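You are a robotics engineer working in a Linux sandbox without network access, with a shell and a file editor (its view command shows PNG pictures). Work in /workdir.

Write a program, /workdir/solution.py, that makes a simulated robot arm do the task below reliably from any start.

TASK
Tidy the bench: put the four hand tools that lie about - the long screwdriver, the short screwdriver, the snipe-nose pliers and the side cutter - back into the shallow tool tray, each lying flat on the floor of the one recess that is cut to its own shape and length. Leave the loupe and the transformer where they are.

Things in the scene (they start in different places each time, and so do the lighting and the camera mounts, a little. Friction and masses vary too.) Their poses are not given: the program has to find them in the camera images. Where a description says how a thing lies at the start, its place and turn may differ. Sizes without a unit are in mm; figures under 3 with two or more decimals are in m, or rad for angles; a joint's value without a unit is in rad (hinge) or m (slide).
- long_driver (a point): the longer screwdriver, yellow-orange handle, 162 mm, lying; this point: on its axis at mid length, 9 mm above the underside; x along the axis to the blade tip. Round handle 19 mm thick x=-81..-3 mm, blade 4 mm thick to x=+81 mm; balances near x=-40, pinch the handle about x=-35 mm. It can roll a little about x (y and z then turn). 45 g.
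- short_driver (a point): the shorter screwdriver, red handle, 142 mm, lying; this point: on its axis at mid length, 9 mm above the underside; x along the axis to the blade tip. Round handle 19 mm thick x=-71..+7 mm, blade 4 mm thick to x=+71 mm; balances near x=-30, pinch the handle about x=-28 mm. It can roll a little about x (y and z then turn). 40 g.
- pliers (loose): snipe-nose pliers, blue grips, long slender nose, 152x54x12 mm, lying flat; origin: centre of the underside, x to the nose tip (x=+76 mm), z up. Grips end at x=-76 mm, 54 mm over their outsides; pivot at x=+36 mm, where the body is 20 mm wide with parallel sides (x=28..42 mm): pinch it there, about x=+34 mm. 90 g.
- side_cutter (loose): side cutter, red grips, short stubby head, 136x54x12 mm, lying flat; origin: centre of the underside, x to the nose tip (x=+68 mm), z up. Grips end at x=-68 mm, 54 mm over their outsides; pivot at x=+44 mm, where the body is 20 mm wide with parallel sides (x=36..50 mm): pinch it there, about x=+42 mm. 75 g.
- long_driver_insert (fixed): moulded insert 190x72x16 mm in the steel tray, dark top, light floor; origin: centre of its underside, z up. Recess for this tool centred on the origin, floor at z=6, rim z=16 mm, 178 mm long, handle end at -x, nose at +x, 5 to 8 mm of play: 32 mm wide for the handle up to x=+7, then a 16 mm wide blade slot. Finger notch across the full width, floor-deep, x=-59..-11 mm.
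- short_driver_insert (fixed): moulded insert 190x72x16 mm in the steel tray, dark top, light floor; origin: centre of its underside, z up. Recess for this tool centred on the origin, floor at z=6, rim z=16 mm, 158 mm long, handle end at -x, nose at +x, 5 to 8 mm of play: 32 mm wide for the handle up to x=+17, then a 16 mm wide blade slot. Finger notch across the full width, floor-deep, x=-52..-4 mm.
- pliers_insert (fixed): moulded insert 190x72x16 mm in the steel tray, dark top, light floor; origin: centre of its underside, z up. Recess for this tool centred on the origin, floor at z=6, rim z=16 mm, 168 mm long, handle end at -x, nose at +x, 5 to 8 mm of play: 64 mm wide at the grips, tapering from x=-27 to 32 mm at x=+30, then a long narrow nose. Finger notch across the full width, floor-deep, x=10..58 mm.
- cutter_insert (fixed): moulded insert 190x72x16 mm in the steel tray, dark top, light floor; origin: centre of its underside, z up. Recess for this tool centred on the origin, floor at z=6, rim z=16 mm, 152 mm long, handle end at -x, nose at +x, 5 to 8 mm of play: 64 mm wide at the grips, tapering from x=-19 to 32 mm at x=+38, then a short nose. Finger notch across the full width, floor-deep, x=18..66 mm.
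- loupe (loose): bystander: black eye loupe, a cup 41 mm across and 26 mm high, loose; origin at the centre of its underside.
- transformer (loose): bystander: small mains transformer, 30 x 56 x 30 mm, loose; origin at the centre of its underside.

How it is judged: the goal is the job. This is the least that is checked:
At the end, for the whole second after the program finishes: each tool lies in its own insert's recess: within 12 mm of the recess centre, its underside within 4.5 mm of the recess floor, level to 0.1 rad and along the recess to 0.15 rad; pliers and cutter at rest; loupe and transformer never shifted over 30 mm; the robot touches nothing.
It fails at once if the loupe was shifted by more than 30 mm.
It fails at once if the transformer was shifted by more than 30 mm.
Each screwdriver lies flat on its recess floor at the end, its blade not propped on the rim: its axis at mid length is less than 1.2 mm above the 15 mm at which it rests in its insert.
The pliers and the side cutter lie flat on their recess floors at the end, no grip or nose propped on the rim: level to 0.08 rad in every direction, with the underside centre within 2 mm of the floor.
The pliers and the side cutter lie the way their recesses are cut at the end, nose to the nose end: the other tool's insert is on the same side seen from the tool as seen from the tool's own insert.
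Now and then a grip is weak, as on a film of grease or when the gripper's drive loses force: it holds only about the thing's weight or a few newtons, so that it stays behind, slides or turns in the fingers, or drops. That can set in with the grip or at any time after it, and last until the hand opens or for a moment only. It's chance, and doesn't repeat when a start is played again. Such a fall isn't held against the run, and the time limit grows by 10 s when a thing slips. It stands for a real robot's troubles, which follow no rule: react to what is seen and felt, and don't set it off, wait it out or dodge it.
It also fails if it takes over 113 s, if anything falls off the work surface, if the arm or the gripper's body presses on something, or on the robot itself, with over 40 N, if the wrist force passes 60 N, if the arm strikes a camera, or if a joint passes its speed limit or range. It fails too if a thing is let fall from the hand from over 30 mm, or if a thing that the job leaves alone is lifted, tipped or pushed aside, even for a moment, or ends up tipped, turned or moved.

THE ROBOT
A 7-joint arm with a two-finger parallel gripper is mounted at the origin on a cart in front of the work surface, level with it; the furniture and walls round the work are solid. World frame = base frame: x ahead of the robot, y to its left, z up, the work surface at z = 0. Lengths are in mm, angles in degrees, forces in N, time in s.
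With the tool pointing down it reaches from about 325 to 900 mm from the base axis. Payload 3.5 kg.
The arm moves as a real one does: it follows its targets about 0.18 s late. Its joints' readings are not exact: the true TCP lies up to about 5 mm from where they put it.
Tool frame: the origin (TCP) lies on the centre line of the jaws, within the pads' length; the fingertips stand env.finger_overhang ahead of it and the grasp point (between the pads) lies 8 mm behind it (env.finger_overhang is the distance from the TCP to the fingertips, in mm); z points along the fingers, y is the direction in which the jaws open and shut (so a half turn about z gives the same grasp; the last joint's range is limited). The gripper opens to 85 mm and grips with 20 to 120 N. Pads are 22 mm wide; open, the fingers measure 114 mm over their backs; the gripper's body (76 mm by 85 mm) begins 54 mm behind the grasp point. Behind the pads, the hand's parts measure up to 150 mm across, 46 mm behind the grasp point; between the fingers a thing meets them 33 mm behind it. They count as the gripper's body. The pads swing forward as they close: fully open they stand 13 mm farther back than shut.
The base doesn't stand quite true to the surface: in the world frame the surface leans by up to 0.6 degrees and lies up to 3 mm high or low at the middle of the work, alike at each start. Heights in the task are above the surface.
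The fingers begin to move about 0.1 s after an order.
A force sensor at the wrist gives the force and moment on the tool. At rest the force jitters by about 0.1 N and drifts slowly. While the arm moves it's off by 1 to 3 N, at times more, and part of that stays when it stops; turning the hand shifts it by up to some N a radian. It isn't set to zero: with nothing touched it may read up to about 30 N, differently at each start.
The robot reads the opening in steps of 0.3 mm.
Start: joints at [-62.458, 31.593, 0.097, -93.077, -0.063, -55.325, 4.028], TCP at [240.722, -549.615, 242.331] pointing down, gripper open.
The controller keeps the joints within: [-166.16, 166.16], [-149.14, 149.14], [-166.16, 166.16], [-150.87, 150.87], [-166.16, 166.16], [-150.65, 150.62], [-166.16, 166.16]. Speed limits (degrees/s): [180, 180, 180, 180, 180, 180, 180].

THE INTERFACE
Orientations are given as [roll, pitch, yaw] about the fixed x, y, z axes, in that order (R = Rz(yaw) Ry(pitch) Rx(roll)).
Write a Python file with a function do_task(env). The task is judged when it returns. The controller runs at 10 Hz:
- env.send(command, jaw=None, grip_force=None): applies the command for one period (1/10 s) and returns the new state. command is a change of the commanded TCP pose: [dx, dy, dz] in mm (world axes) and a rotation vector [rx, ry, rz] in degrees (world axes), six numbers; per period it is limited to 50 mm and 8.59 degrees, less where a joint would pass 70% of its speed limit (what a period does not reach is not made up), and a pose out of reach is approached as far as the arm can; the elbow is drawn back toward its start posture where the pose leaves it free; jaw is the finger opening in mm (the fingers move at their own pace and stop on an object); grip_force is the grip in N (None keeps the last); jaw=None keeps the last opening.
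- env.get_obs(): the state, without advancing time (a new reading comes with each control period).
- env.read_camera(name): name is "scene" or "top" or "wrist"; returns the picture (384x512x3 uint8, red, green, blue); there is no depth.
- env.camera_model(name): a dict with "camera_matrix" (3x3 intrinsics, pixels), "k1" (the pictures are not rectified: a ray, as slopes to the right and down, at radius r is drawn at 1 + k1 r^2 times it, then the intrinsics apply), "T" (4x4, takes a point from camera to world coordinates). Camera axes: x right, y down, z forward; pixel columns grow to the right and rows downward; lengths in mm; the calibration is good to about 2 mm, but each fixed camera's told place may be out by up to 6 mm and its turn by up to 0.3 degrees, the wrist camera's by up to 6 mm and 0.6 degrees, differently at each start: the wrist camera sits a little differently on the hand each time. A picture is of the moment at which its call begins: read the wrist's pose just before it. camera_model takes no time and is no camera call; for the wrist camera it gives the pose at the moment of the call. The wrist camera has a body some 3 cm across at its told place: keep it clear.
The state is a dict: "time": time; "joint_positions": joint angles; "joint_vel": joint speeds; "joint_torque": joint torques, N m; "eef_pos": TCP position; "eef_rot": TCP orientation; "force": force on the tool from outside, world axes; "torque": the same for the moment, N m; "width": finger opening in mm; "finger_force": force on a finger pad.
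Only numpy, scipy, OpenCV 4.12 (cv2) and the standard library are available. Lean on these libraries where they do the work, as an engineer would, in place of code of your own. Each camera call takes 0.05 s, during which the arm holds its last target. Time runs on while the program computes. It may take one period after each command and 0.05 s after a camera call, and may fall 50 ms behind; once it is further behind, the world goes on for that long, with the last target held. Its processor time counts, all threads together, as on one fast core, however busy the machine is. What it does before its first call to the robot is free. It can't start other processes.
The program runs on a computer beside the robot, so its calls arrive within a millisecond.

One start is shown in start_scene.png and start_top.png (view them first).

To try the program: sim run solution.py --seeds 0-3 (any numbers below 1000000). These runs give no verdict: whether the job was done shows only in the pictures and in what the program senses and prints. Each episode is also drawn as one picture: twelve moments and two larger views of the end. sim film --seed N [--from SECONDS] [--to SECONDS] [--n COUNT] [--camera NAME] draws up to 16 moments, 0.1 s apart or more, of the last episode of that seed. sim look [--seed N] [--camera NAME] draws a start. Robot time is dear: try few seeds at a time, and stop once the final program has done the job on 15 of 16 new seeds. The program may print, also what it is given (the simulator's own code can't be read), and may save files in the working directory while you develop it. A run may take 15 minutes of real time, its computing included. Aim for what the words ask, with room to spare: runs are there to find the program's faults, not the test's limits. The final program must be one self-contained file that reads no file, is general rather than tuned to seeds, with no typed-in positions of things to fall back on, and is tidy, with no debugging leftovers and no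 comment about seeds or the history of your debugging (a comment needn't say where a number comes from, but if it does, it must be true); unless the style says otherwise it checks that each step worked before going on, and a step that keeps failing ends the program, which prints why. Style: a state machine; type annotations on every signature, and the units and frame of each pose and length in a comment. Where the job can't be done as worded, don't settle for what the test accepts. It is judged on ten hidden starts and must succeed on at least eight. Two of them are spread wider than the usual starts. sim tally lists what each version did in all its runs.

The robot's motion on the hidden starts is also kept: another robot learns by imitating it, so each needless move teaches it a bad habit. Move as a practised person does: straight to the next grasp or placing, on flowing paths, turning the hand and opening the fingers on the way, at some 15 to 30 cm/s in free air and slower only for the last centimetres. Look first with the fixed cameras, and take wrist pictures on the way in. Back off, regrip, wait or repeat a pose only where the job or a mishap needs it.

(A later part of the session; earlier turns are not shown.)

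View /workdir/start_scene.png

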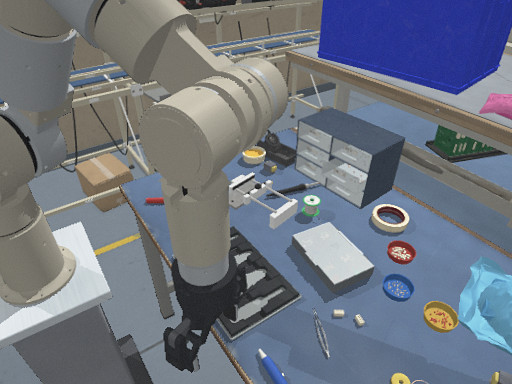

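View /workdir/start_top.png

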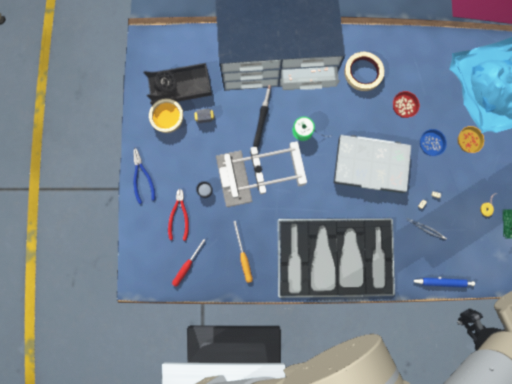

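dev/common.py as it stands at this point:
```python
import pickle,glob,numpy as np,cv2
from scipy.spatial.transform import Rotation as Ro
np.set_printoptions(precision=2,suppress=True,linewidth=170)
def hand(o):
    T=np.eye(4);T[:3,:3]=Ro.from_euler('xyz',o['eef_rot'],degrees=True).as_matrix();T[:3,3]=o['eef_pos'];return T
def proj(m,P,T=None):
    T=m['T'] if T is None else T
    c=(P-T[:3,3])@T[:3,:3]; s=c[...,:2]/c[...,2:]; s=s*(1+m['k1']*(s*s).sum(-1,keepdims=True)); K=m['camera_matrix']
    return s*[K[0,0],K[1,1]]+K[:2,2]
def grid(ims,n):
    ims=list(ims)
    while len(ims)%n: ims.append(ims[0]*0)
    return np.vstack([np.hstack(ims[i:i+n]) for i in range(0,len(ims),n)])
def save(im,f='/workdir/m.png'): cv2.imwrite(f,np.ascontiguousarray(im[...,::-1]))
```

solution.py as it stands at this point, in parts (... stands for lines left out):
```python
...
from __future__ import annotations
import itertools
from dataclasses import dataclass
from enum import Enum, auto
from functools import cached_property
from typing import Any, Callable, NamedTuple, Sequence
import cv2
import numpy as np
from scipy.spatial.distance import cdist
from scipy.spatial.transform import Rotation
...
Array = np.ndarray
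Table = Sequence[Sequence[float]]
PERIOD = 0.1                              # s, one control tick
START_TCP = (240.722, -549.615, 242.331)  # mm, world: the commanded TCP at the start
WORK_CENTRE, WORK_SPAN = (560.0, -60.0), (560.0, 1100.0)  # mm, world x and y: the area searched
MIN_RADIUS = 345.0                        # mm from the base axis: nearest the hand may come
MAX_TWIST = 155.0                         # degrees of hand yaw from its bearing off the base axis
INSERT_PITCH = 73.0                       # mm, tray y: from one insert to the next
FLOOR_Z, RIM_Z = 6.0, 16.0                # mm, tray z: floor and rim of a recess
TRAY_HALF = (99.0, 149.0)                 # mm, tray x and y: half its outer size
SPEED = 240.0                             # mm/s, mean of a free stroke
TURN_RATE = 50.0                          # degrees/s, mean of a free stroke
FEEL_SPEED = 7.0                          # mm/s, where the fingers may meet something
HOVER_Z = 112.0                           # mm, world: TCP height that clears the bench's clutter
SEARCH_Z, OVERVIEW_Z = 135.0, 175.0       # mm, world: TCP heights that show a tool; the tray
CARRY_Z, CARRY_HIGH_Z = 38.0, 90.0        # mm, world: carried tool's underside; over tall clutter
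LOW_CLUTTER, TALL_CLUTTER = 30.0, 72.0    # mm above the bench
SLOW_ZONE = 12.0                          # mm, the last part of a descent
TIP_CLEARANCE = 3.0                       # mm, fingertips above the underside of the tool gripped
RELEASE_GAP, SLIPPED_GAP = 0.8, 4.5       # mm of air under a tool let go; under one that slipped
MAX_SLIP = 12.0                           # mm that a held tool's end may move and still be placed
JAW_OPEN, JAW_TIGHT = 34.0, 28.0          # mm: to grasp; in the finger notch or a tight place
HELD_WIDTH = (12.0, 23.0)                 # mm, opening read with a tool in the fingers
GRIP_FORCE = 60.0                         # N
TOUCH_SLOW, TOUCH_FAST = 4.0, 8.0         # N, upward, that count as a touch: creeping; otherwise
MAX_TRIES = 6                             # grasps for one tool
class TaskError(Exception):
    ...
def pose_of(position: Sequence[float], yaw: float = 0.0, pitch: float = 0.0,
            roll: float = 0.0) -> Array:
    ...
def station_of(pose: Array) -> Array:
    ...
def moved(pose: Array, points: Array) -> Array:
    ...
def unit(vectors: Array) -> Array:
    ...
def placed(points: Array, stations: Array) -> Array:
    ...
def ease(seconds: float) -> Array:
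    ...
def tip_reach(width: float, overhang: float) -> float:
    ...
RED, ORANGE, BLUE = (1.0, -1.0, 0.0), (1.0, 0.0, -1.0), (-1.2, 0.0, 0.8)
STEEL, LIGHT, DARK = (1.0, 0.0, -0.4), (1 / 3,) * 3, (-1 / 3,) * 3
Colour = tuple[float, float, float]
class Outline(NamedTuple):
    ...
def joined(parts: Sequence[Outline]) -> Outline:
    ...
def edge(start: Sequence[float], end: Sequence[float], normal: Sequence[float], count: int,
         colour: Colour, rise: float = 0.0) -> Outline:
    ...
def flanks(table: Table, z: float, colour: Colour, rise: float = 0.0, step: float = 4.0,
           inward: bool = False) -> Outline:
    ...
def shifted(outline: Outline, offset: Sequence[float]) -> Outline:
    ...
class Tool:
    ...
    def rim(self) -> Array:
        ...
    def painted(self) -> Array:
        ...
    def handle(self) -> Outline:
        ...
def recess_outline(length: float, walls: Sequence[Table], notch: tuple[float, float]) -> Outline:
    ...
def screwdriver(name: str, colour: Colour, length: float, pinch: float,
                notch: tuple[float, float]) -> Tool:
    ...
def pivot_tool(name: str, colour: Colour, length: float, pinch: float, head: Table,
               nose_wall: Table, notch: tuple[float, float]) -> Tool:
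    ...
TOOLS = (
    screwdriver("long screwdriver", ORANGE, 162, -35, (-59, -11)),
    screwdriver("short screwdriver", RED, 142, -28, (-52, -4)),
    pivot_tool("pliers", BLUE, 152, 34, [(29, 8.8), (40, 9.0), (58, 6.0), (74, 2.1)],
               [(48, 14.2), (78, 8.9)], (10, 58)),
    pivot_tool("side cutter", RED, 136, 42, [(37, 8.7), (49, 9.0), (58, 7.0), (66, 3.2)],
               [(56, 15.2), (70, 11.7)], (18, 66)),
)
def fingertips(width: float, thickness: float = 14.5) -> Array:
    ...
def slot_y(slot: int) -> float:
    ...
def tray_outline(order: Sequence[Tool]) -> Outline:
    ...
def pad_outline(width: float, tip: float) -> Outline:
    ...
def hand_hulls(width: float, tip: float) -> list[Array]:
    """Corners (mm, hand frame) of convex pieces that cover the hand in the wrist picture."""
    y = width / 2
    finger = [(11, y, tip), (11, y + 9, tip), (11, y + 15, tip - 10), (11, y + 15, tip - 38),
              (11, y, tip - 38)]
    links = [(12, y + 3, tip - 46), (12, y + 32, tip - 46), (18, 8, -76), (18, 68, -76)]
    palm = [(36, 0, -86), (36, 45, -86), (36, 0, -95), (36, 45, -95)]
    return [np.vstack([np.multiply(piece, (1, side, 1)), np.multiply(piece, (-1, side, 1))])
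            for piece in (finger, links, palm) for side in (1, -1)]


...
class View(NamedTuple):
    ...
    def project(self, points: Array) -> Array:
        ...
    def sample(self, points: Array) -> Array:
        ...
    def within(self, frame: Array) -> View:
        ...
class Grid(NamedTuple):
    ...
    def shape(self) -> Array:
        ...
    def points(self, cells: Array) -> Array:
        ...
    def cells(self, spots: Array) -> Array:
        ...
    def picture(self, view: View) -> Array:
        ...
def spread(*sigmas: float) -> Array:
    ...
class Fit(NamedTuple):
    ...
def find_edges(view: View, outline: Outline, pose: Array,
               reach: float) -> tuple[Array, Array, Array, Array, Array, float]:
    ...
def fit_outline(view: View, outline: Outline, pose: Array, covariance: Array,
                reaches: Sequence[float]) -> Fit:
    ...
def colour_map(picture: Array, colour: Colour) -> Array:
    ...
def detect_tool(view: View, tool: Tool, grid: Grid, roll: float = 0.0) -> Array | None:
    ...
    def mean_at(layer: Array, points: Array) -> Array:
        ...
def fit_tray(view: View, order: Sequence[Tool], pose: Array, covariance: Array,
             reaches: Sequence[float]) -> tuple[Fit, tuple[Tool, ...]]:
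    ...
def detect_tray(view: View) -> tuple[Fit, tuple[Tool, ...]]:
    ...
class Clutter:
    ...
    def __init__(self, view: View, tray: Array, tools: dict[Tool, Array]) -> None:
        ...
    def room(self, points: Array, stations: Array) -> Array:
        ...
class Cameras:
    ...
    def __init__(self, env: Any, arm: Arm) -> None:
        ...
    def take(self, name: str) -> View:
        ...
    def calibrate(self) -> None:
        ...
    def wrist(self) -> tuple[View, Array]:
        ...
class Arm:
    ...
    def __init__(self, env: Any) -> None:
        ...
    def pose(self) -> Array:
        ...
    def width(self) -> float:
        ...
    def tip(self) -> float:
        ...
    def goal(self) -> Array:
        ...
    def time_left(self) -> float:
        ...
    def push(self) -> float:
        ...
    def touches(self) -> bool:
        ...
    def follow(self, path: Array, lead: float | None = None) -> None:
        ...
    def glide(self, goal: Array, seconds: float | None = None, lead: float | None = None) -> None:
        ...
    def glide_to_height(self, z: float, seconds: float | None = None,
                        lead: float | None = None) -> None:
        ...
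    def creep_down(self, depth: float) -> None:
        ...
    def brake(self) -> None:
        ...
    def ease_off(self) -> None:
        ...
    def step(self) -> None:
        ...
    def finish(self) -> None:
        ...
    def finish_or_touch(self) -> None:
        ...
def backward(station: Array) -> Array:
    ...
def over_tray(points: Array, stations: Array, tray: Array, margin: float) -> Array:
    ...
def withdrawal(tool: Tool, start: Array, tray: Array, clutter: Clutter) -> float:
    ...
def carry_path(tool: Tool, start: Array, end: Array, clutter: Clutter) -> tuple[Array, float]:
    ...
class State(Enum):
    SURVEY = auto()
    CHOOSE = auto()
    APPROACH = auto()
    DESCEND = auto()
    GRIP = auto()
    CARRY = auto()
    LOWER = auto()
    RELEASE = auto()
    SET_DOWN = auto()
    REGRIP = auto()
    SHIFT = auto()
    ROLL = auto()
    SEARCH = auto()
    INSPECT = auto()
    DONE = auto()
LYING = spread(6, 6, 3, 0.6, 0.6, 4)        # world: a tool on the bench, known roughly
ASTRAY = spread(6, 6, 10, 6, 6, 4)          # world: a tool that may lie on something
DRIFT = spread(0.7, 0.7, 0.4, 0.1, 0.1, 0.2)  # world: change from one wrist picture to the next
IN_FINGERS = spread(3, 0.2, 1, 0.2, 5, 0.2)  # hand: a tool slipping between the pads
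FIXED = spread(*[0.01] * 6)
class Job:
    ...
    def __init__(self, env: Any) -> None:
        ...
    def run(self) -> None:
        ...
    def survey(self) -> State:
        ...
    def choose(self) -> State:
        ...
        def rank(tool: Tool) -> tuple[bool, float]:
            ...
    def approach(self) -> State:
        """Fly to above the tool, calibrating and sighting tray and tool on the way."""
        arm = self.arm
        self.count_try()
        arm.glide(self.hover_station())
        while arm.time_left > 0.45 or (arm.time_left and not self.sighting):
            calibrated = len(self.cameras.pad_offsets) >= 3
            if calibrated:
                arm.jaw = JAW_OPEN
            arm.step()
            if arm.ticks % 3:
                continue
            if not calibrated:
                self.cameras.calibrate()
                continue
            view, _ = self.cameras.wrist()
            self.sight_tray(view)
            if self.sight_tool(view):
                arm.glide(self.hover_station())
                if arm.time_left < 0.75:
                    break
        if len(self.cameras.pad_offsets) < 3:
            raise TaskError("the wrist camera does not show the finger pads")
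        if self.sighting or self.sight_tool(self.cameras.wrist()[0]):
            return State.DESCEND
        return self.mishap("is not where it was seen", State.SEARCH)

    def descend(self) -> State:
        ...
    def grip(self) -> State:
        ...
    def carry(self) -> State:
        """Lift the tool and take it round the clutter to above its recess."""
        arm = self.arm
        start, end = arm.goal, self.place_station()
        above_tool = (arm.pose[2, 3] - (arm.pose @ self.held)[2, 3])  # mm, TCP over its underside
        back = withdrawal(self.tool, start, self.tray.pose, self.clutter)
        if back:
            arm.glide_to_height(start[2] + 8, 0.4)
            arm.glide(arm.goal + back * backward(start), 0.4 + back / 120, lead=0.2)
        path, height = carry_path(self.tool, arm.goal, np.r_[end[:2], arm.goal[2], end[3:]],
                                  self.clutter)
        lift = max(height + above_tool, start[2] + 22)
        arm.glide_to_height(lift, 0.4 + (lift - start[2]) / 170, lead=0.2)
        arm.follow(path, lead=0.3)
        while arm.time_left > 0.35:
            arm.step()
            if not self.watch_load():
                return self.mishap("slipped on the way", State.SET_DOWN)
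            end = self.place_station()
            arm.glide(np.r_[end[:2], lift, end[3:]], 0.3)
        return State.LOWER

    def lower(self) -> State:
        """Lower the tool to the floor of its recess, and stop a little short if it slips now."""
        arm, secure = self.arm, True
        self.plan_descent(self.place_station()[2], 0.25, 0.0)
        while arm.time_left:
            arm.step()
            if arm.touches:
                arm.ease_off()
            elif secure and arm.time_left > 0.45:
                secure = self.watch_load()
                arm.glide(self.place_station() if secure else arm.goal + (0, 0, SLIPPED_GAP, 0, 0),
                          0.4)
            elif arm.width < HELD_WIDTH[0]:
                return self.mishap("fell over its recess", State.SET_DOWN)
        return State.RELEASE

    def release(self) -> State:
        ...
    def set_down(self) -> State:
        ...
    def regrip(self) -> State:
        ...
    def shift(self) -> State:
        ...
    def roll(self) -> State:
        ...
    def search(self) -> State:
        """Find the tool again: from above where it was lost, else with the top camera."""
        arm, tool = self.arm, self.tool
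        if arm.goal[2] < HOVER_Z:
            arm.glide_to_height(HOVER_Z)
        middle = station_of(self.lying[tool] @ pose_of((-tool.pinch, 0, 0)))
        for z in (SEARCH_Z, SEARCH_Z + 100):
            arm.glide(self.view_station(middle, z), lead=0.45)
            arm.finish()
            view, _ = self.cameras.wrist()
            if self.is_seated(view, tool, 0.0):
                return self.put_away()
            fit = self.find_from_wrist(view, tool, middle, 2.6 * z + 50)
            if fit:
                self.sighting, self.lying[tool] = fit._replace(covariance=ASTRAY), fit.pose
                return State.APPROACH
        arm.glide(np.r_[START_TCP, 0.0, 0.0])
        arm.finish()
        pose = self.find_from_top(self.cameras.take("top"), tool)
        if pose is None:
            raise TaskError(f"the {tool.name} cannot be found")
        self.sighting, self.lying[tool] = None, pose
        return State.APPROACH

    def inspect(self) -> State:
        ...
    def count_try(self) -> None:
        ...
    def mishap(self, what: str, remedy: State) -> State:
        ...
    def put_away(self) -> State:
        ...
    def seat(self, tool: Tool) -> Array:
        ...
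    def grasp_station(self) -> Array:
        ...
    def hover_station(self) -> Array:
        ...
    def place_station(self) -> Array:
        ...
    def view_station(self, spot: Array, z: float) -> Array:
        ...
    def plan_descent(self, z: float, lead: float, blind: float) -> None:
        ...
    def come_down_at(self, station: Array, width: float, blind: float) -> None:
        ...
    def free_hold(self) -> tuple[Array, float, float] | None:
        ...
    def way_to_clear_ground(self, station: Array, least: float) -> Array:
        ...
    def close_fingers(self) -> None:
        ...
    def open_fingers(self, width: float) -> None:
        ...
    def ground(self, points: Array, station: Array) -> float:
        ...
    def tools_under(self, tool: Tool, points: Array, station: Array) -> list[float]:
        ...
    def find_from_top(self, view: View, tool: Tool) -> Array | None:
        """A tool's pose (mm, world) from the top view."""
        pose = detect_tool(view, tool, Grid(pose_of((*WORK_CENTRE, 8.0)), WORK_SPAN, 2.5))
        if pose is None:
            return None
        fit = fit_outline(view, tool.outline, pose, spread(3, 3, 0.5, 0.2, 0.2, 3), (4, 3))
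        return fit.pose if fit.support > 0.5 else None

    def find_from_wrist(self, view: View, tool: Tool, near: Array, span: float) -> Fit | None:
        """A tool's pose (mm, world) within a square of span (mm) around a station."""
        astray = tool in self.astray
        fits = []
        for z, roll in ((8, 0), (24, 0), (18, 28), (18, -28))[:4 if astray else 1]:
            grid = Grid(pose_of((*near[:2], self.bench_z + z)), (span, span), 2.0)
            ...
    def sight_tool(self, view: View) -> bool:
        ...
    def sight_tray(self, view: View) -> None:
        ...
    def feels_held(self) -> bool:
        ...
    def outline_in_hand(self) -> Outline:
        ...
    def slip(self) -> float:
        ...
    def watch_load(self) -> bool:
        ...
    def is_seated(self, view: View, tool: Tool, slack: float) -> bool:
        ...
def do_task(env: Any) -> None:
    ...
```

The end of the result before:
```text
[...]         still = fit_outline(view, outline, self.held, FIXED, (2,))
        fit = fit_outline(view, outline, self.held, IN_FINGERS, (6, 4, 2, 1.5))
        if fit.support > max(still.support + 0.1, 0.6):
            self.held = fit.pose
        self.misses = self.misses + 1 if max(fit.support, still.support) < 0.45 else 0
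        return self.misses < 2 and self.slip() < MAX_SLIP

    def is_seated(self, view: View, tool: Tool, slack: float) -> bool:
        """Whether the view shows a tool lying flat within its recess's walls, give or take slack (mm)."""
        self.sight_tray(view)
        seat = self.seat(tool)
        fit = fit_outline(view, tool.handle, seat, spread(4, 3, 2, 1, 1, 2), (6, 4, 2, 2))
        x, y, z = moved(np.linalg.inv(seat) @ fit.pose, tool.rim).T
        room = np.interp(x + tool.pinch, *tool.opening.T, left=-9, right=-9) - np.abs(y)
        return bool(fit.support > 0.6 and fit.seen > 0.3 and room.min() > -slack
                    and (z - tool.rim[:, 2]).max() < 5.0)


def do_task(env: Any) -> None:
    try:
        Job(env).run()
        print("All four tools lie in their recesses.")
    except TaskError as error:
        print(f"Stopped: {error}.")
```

```bash
cd /workdir; python3 dev/show.py data/r_2190293.pkl f 24 31.5 | grep -v " tray " | cut -c1-100;  python3 dev/show.py data/r_2190293.pkl t 26.3 29.5 | awk '{print $1,$2,$(NF-3),$(NF-2),$(NF-1),$NF}' | tr '\n' ';'
python3 - <<'E'
exec(open('dev/ed.py').read())
rep("(18, 8, -76), (18, 68, -76)]","(18, 11, -76), (18, 68, -76)]")
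rep("links = [(12, y + 3, tip - 46),","links = [(12, y + 4, tip - 46),")
done()
E
cat > dev/a9.py <<'E'
from common import *
import sys; sys.path.insert(0,'/workdir'); import solution as S
out=[]
for f in ('r_2190293','r_2193361','r_2167948','r_2190009'):
    L=pickle.load(open(f'data/{f}.pkl','rb')); off=np.median([f[3][0][:3,3] for f in L['fits'] if f[2]=='calibrate'],axis=0)
    ids=[[i for i,name,fn,r,vp,pts in L['fits'] if name==n and fn==k][j] for n,k,j in (('pliers','watch_load',6),('pliers','watch_load',-1),('side cutter','sight_tool',-1),('long screwdriver','watch_load',6))]
    for i in ids:
        n,o,m,im,st=L['pics'][i]; im=(255*(cv2.imdecode(im,1)/255.)**.7).astype(np.uint8); im=cv2.resize(im,None,fx=2.5,fy=2.5)
        for h in S.hand_hulls(o['width'],S.tip_reach(o['width'],11)): cv2.polylines(im,[cv2.convexHull((proj(m,S.moved(hand(o),h+off))*2.5+.75).round().astype(np.int32))],True,(255,255,0))
        out.append(im[500:,550:1000])
save(grid(out,4))
E
python3 dev/a9.py
```

View /workdir/m.png

```text
24.24 descend plier sight_tool [495.  151.1   3.7  -2.2  -0. ] 0.55 0.66 z=113
24.49 descend plier sight_tool [495.1 150.    4.8  -2.3  -0.2] 0.83 0.69 z=106
24.74 descend plier sight_tool [494.5 149.2   4.7  -2.3  -0.3] 0.93 0.68 z=85
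24.99 descend plier sight_tool [493.9 148.8   4.7  -2.4  -0.4] 0.95 0.64 z=60
26.04 grip plier grip [-0.2 -0.1 14.6 -0.3  0.3] 0.90 0.21 z=19
26.29 carry plier watch_load [-0.2 -0.1 14.6 -0.3  0.3] 0.90 0.21 z=20
26.29 carry plier watch_load [-0.3 -0.1 14.8 -0.3  0.7] 0.90 0.21 z=20
26.54 carry plier watch_load [-0.2 -0.1 14.6 -0.3  0.3] 0.90 0.21 z=31
26.54 carry plier watch_load [-0.4 -0.1 14.8 -0.3  1.4] 0.90 0.21 z=31
26.79 carry plier watch_load [-0.2 -0.1 14.6 -0.3  0.3] 0.90 0.21 z=46
26.79 carry plier watch_load [-0.4 -0.1 14.8 -0.3  1.7] 0.90 0.21 z=46
27.04 carry plier watch_load [-0.2 -0.1 14.6 -0.3  0.3] 0.90 0.21 z=52
27.04 carry plier watch_load [-0.3 -0.1 14.7 -0.3  1. ] 0.90 0.21 z=52
27.29 carry plier watch_load [-0.2 -0.1 14.6 -0.3  0.3] 0.90 0.21 z=52
27.29 carry plier watch_load [-0.3 -0.1 14.7 -0.3  1. ] 0.90 0.21 z=52
27.54 carry plier watch_load [-0.2 -0.1 14.6 -0.3  0.3] 0.90 0.21 z=53
27.54 carry plier watch_load [-0.4 -0.1 14.7 -0.3  0.7] 0.90 0.21 z=53
27.79 carry plier watch_load [-0.2 -0.1 14.6 -0.3  0.3] 0.90 0.21 z=53
27.79 carry plier watch_load [-0.4 -0.1 14.7 -0.3  0.9] 0.90 0.21 z=53
28.04 carry plier watch_load [-0.2 -0.1 14.6 -0.3  0.3] 1.00 0.08 z=52
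28.04 carry plier watch_load [-0.2 -0.1 14.6 -0.3  0.7] 1.00 0.08 z=52
28.29 carry plier watch_load [-0.2 -0.1 14.6 -0.3  0.3] 1.00 0.08 z=53
28.29 carry plier watch_load [-0.9 -0.1 14.7 -0.2  1.3] 1.00 0.08 z=53
28.54 carry plier watch_load [-0.2 -0.1 14.6 -0.3  0.3] 1.00 0.08 z=53
28.54 carry plier watch_load [-0.9 -0.1 14.7 -0.2  1.7] 1.00 0.08 z=53
28.79 carry plier watch_load [-0.2 -0.1 14.6 -0.3  0.3] 1.00 0.08 z=53
28.79 carry plier watch_load [-0.9 -0.1 14.7 -0.2  1.6] 1.00 0.08 z=53
29.04 carry plier watch_load [-0.2 -0.1 14.6 -0.3  0.3] 1.00 0.08 z=52
29.04 carry plier watch_load [-0.6 -0.1 14.7 -0.2  1.3] 1.00 0.08 z=52
29.29 carry plier watch_load [-0.2 -0.1 14.6 -0.3  0.3] 1.00 0.08 z=52
29.29 carry plier watch_load [-0.8 -0.1 14.7 -0.2  1.5] 1.00 0.08 z=52
29.54 lower plier watch_load [-0.2 -0.1 14.6 -0.3  0.3] 1.00 0.08 z=52
29.54 lower plier watch_load [-0.7 -0.1 14.7 -0.2  1.6] 1.00 0.08 z=52
29.79 lower plier watch_load [-0.2 -0.1 14.6 -0.3  0.3] 1.00 0.08 z=49
29.79 lower plier watch_load [-0.8 -0.1 14.7 -0.2  1.7] 1.00 0.08 z=49
31.14 release plier is_seated [ 485.3 -382.6   10.7   -3.2    0.3] 1.00 0.34 z=48
26.44 carry 25.2] F-0.2 w14.6 ff59;26.54 carry 30.7] F-0.1 w14.6 ff59;26.69 carry 41.4] F-0.9 w14.6 ff59;26.79 carry 46.4] F-0.1 w14.6 ff59;26.94 carry 51.5] F-0.4 w14.6 ff59;27.04 carry 52.4] F-0.9 w14.6 ff59;27.19 carry 52.5] F0.9 w14.6 ff59;27.29 carry 52.4] F0.6 w14.6 ff59;27.44 carry 52.6] F1.4 w14.6 ff59;27.54 carry 52.5] F-1.5 w14.6 ff59;27.69 carry 52.7] F-0.9 w14.6 ff59;27.79 carry 52.6] F0.4 w14.6 ff59;27.94 carry 52.7] F-0.4 w14.6 ff59;28.04 carry 52.4] F-0.9 w14.6 ff59;28.19 carry 53.1] F-0.7 w14.6 ff59;28.29 carry ] F-0.7 w14.6 ff59;28.44 carry ] F-0.8 w14.6 ff59;28.54 carry 52.8] F-0.1 w14.6 ff59;28.69 carry 52.8] F2.2 w14.6 ff59;28.79 carry 52.6] F0.7 w14.6 ff59;28.94 carry 52.5] F-0.2 w14.6 ff59;29.04 carry 52.4] F0.1 w14.6 ff59;29.19 carry 52.3] F0.7 w14.6 ff59;29.29 carry 52.2] F-0.2 w14.6 ff59;29.44 lower 52.3] F-0.9 w14.6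 ff59;
```

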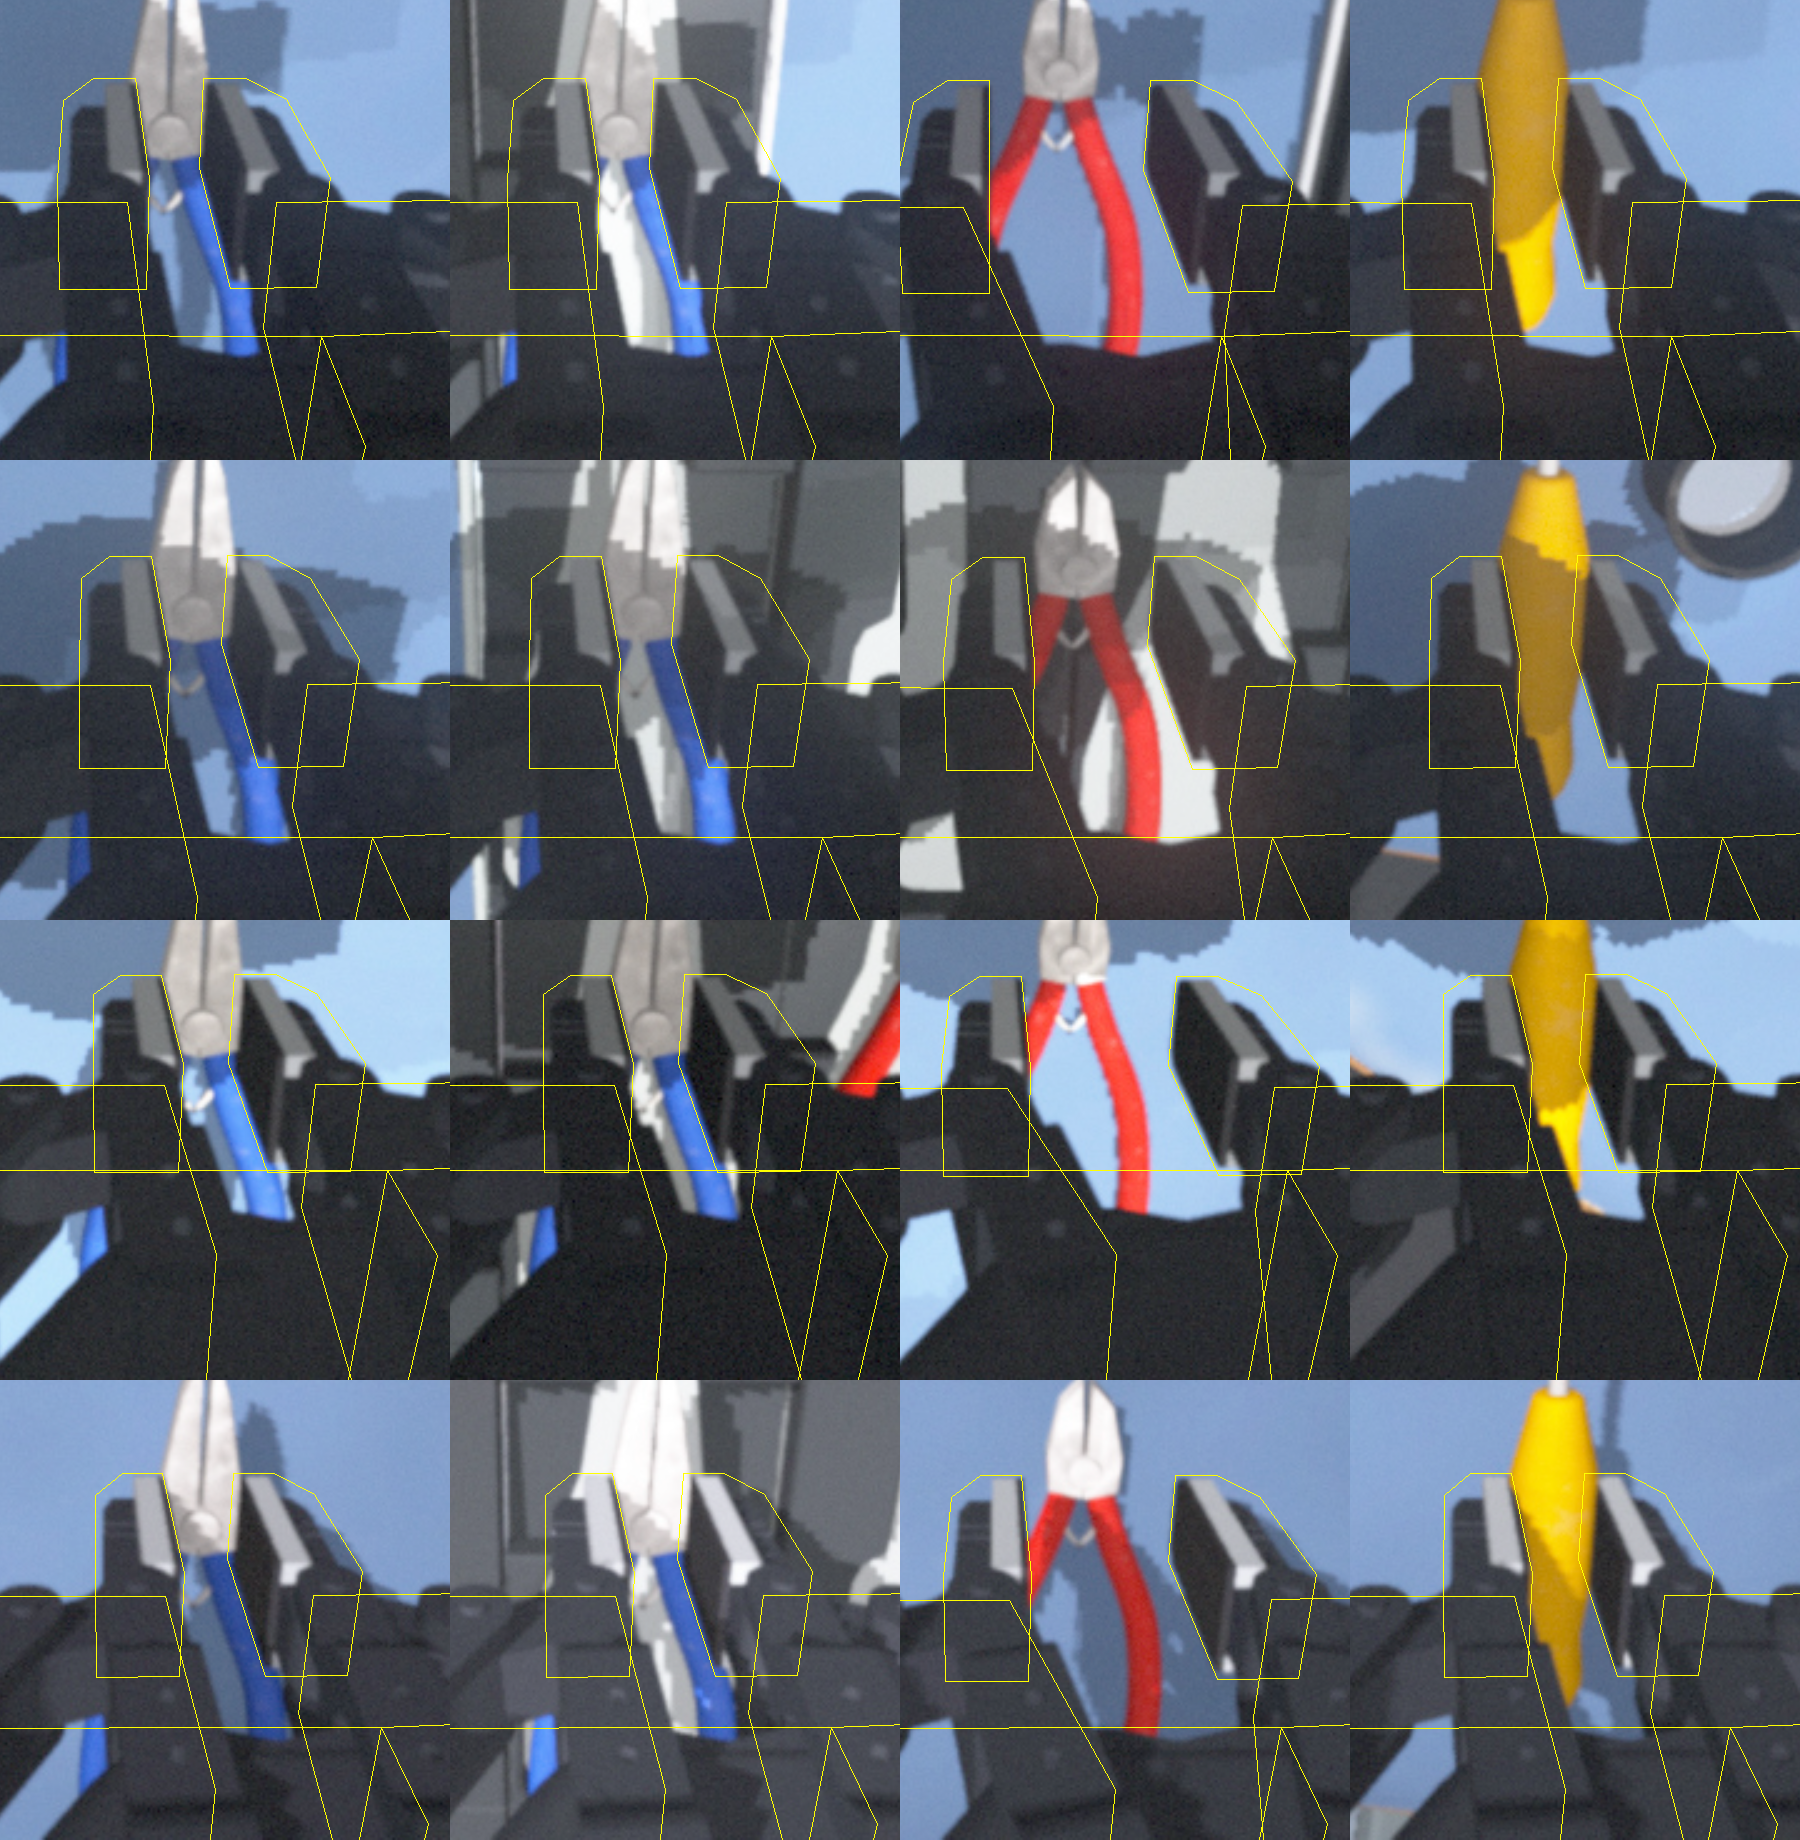

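```bash
cd /workdir; sed -i 's/(18, 11, -76), (18, 68, -76)/(18, 9, -76), (18, 68, -76)/; s/links = \[(12, y + 4, tip - 46),/links = [(12, y + 3, tip - 46),/' solution.py
python3 dev/show.py data/r_2190293.pkl fp 22.9 25.1 | grep -v " tray "
cat > dev/a10.py <<'E'
from common import *
import sys; sys.path.insert(0,'/workdir'); import solution as S
np.set_printoptions(precision=1,suppress=True,linewidth=170)
T={t.name:t for t in S.TOOLS}
for f in sorted(glob.glob('data/r_*')):
    L=pickle.load(open(f,'rb')); seen=set(); seq={}
    for i,name,fn,r,vp,pts in L['fits']:
        if fn=='grip': seen.add(name)
        if name not in seen and fn in('find_from_wrist','sight_tool'): seq.setdefault(name,[]).append((i,r,vp))
    row=[]
    for name,q in seq.items():
        zs=[]
        for i,r,vp in q[-4:]:
            n,o,m,im,st=L['pics'][i]; im=cv2.imdecode(im,1) if im.ndim<3 else im
            v=S.View(cv2.GaussianBlur(im.astype(np.float32),(3,3),.6),m['camera_matrix'],m['k1'],vp)
            H=m['T']@np.linalg.inv(np.linalg.inv(hand(L['pics'][1][1]))@L['pics'][1][2]['T'])
            for h in S.hand_hulls(o['width'],S.tip_reach(o['width'],11)): cv2.fillConvexPoly(v.image,cv2.convexHull(np.rint(v.project(S.moved(H,h))).astype(np.int32)),(np.nan,)*3)
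            p=r[0].copy(); p[:3,:3]=S.pose_of((0,0,0),S.station_of(p)[3])[:3,:3]
            zs.append(S.fit_outline(v,T[name].outline,p,S.spread(6,6,4,.3,.3,4),(4,3,2,2)).pose[2,3])
        row.append('%s %.1f s%.2f %s'%(name[:2],q[-1][1][0][2,3],q[0][1][2],np.array(zs)))
    print(f[-11:-4],' | '.join(row))
E
python3 dev/a10.py
```

View /workdir/m.png

```text
23.74 approach plier find_from_wrist [494.6 151.7   3.   -2.2  -0. ] 0.67 1.00 z=113
23.99 descend plier sight_tool [494.7 151.2   3.5  -2.3  -0.1] 0.67 0.97 z=113
24.24 descend plier sight_tool [495.  151.1   3.7  -2.2  -0. ] 0.55 0.66 z=113
24.49 descend plier sight_tool [495.1 150.    4.8  -2.3  -0.2] 0.83 0.69 z=106
24.74 descend plier sight_tool [494.5 149.2   4.7  -2.3  -0.3] 0.93 0.68 z=85
24.99 descend plier sight_tool [493.9 148.8   4.7  -2.4  -0.4] 0.95 0.64 z=60
2162039 si 2.5 s0.98 [2.5 2.7 2.9 2.3] | sh 2.8 s0.95 [2.6 2.8 2.9 2.7] | pl 1.9 s1.00 [2.1 2.6 2.8 1.8] | lo 0.7 s0.96 [1.3 0.7 0.5 0.4]
2167948 sh 1.4 s1.00 [1.  1.8 1.8 1.8] | si -0.2 s0.98 [-1.   0.3 -0.3  0.1] | pl 1.0 s0.64 [1.7 2.4 2.2 1.3] | lo 0.1 s0.96 [0.5 0.3 0.2 0.3]
2168074 lo 1.2 s1.00 [1.4 1.4 1.3 1.3] | sh 1.0 s1.00 [1.  1.1 1.1 1.1] | pl 0.8 s0.87 [0.5 2.9 2.8 2.3] | si 0.2 s0.99 [0.7 1.7 0.2 0.4]
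2168501 sh 1.4 s1.00 [1.4 1.5 1.3 1.4] | lo 1.7 s1.00 [1.6 2.  1.6 1.8] | pl 0.4 s0.85 [0.9 1.3 0.9 0.8] | si 1.9 s0.95 [1.9 2.6 1.6 1.5]
2169836 sh 0.4 s1.00 [0.7 0.6 0.4 0.7] | pl 1.1 s0.82 [1.7 0.8 0.7 0.5] | si 0.5 s0.93 [1.  1.9 0.2 0.5] | lo 0.5 s0.97 [1.3 0.5 0.5 0.7]
2169904 sh 1.1 s1.00 [1.1 0.8 0.9 1. ] | lo 1.2 s1.00 [1.3 1.6 1.2 1.1] | si 1.1 s1.00 [1.1 1.9 0.7 0.8] | pl 1.9 s0.99 [0.3 2.6 2.5 2.8]
2170958 lo -0.2 s0.97 [ 0.4 -1.2 -0.7 -0.3] | si 1.0 s0.92 [1.  1.2 0.8 0.4] | pl 1.6 s0.81 [1.9 1.6 1.1 0.9] | sh 1.0 s0.95 [2.5 0.8 0.5 0.9]
2174979 si -1.4 s0.97 [ 0.9  1.  -0.7 -0.1]
2176027 si 1.6 s0.95 [2.4 2.4 2.2 1.5] | sh 2.1 s0.97 [2.5 2.4 2.  2.2] | lo 1.8 s1.00 [1.9 1.9 2.  1.7] | pl 1.4 s1.00 [0.8 1.3 1.3 1.4]
2179388 si -1.4 s0.97 [ 0.9  1.  -0.7 -0.2]
2179842 pl -0.2 s0.87 [0.8 1.2 0.8 0.8]
2180625 si 1.6 s0.95 [2.3 2.5 2.3 1.5] | sh 2.1 s0.95 [2.9 2.5 2.  2. ] | lo 1.8 s1.00 [1.8 2.  1.9 1.9] | pl 1.3 s0.89 [0.6 0.9 1.6 1.1]
2184628 lo 1.4 s1.00 [1.8 1.7 1.7 1.5] | pl 0.3 s1.00 [0.9 1.3 0.9 1. ] | si 0.6 s1.00 [0.3 1.1 0.8 1. ] | sh -0.4 s0.95 [-0.5  0.1 -0.1 -0.1]
2184644 si 2.0 s1.00 [1.8 2.1 1.2 1.5] | lo 1.4 s0.96 [1.4 1.4 1.2 1.2] | sh 2.6 s1.00 [2.5 2.4 2.5 2.7] | pl 1.3 s0.99 [1.  1.1 1.  1.4]
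2186117 si -1.4 s0.97 [ 0.9  0.9 -0.7 -0.2] | lo -0.6 s0.82 [ 0.4 -0.8 -0.5 -0.9] | pl 0.9 s0.95 [2.9 1.3 0.2 0.6] | sh 0.6 s0.86 [1.4 0.6 0.5 0.6]
2190009 si -1.4 s0.97 [ 0.9  0.9 -0.7 -0.2] | lo -0.5 s0.82 [ 0.  -0.2 -0.9 -0.4] | pl 0.9 s0.62 [2.7 1.1 0.1 0.3] | sh 0.5 s0.86 [1.2 0.4 0.4 0.6]
2190293 si 2.8 s0.93 [3.5 2.1 0.8 0.8] | lo 1.2 s0.82 [1.9 0.9 0.5 0.4] | pl 4.7 s0.67 [5.8 5.8 2.  3.9] | sh 1.1 s0.89 [0.4 0.4 0.5 0.6]
2192433 pl 2.0 s0.99 [3.2 3.3 1.7 2.1] | si 1.8 s1.00 [2.5 2.  3.  1.5] | sh 2.2 s1.00 [2.2 2.3 2.2 2.3] | lo 2.1 s1.00 [1.6 2.1 2.2 2. ]
2193361 pl 0.0 s0.67 [1.5 1.8 1.5 1. ] | si 0.8 s0.96 [1.  3.3 2.8 0.8] | lo 0.7 s1.00 [1.4 0.8 0.7 0.8] | sh 2.1 s0.98 [2.6 2.1 2.  2.2]
```

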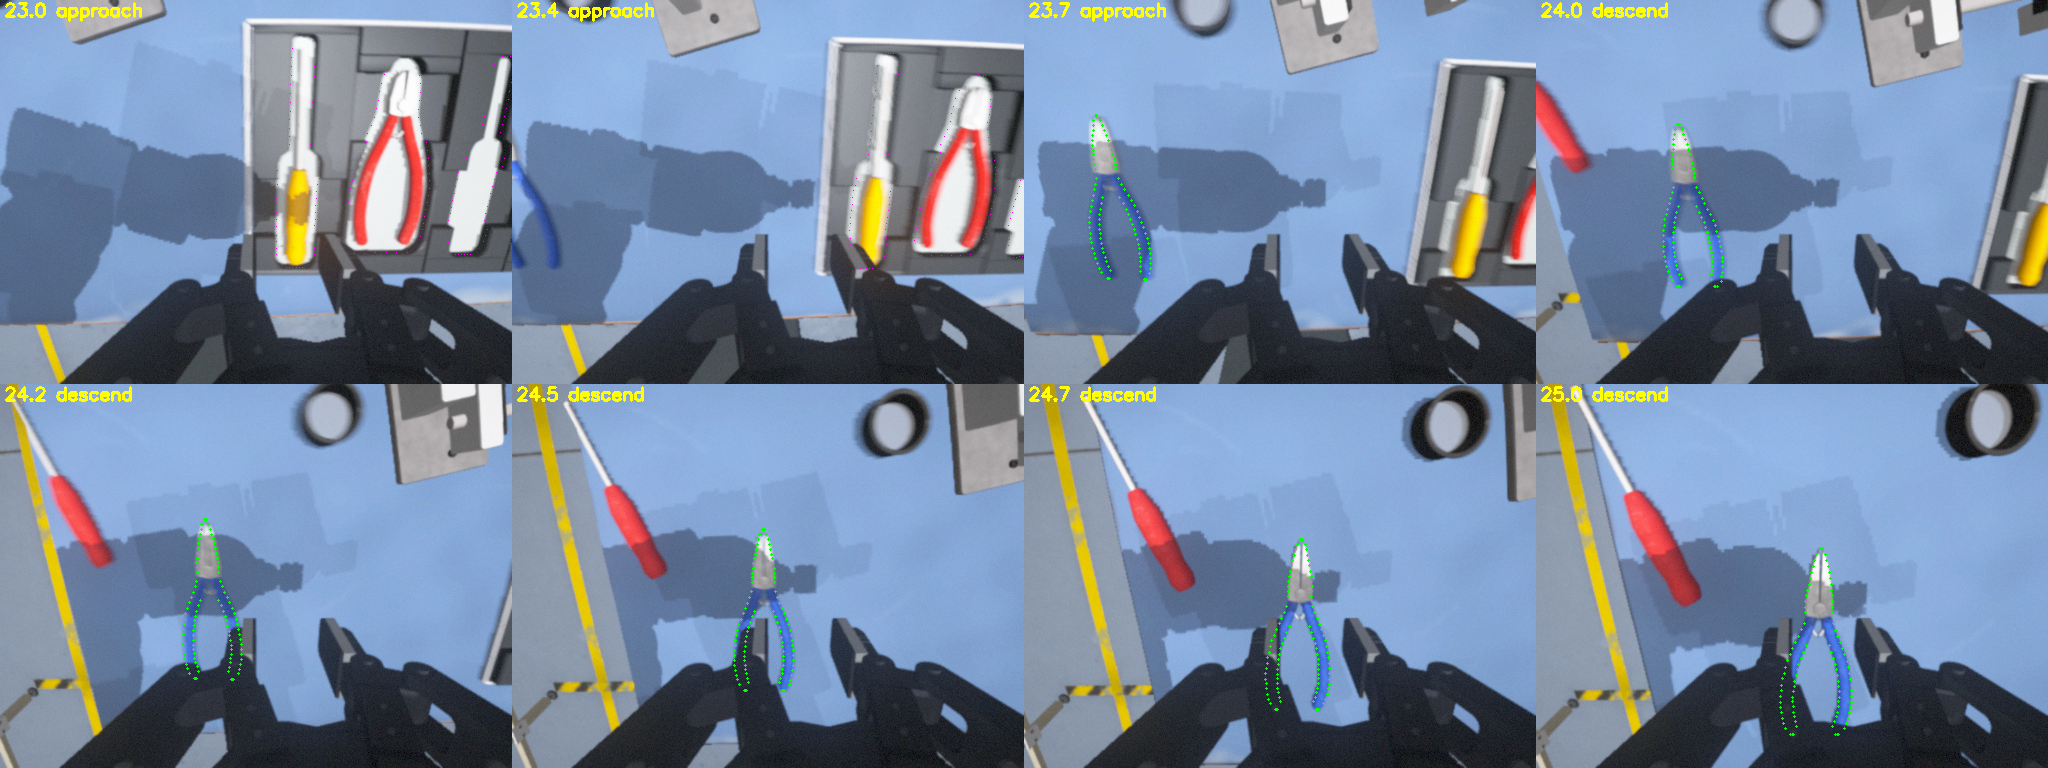

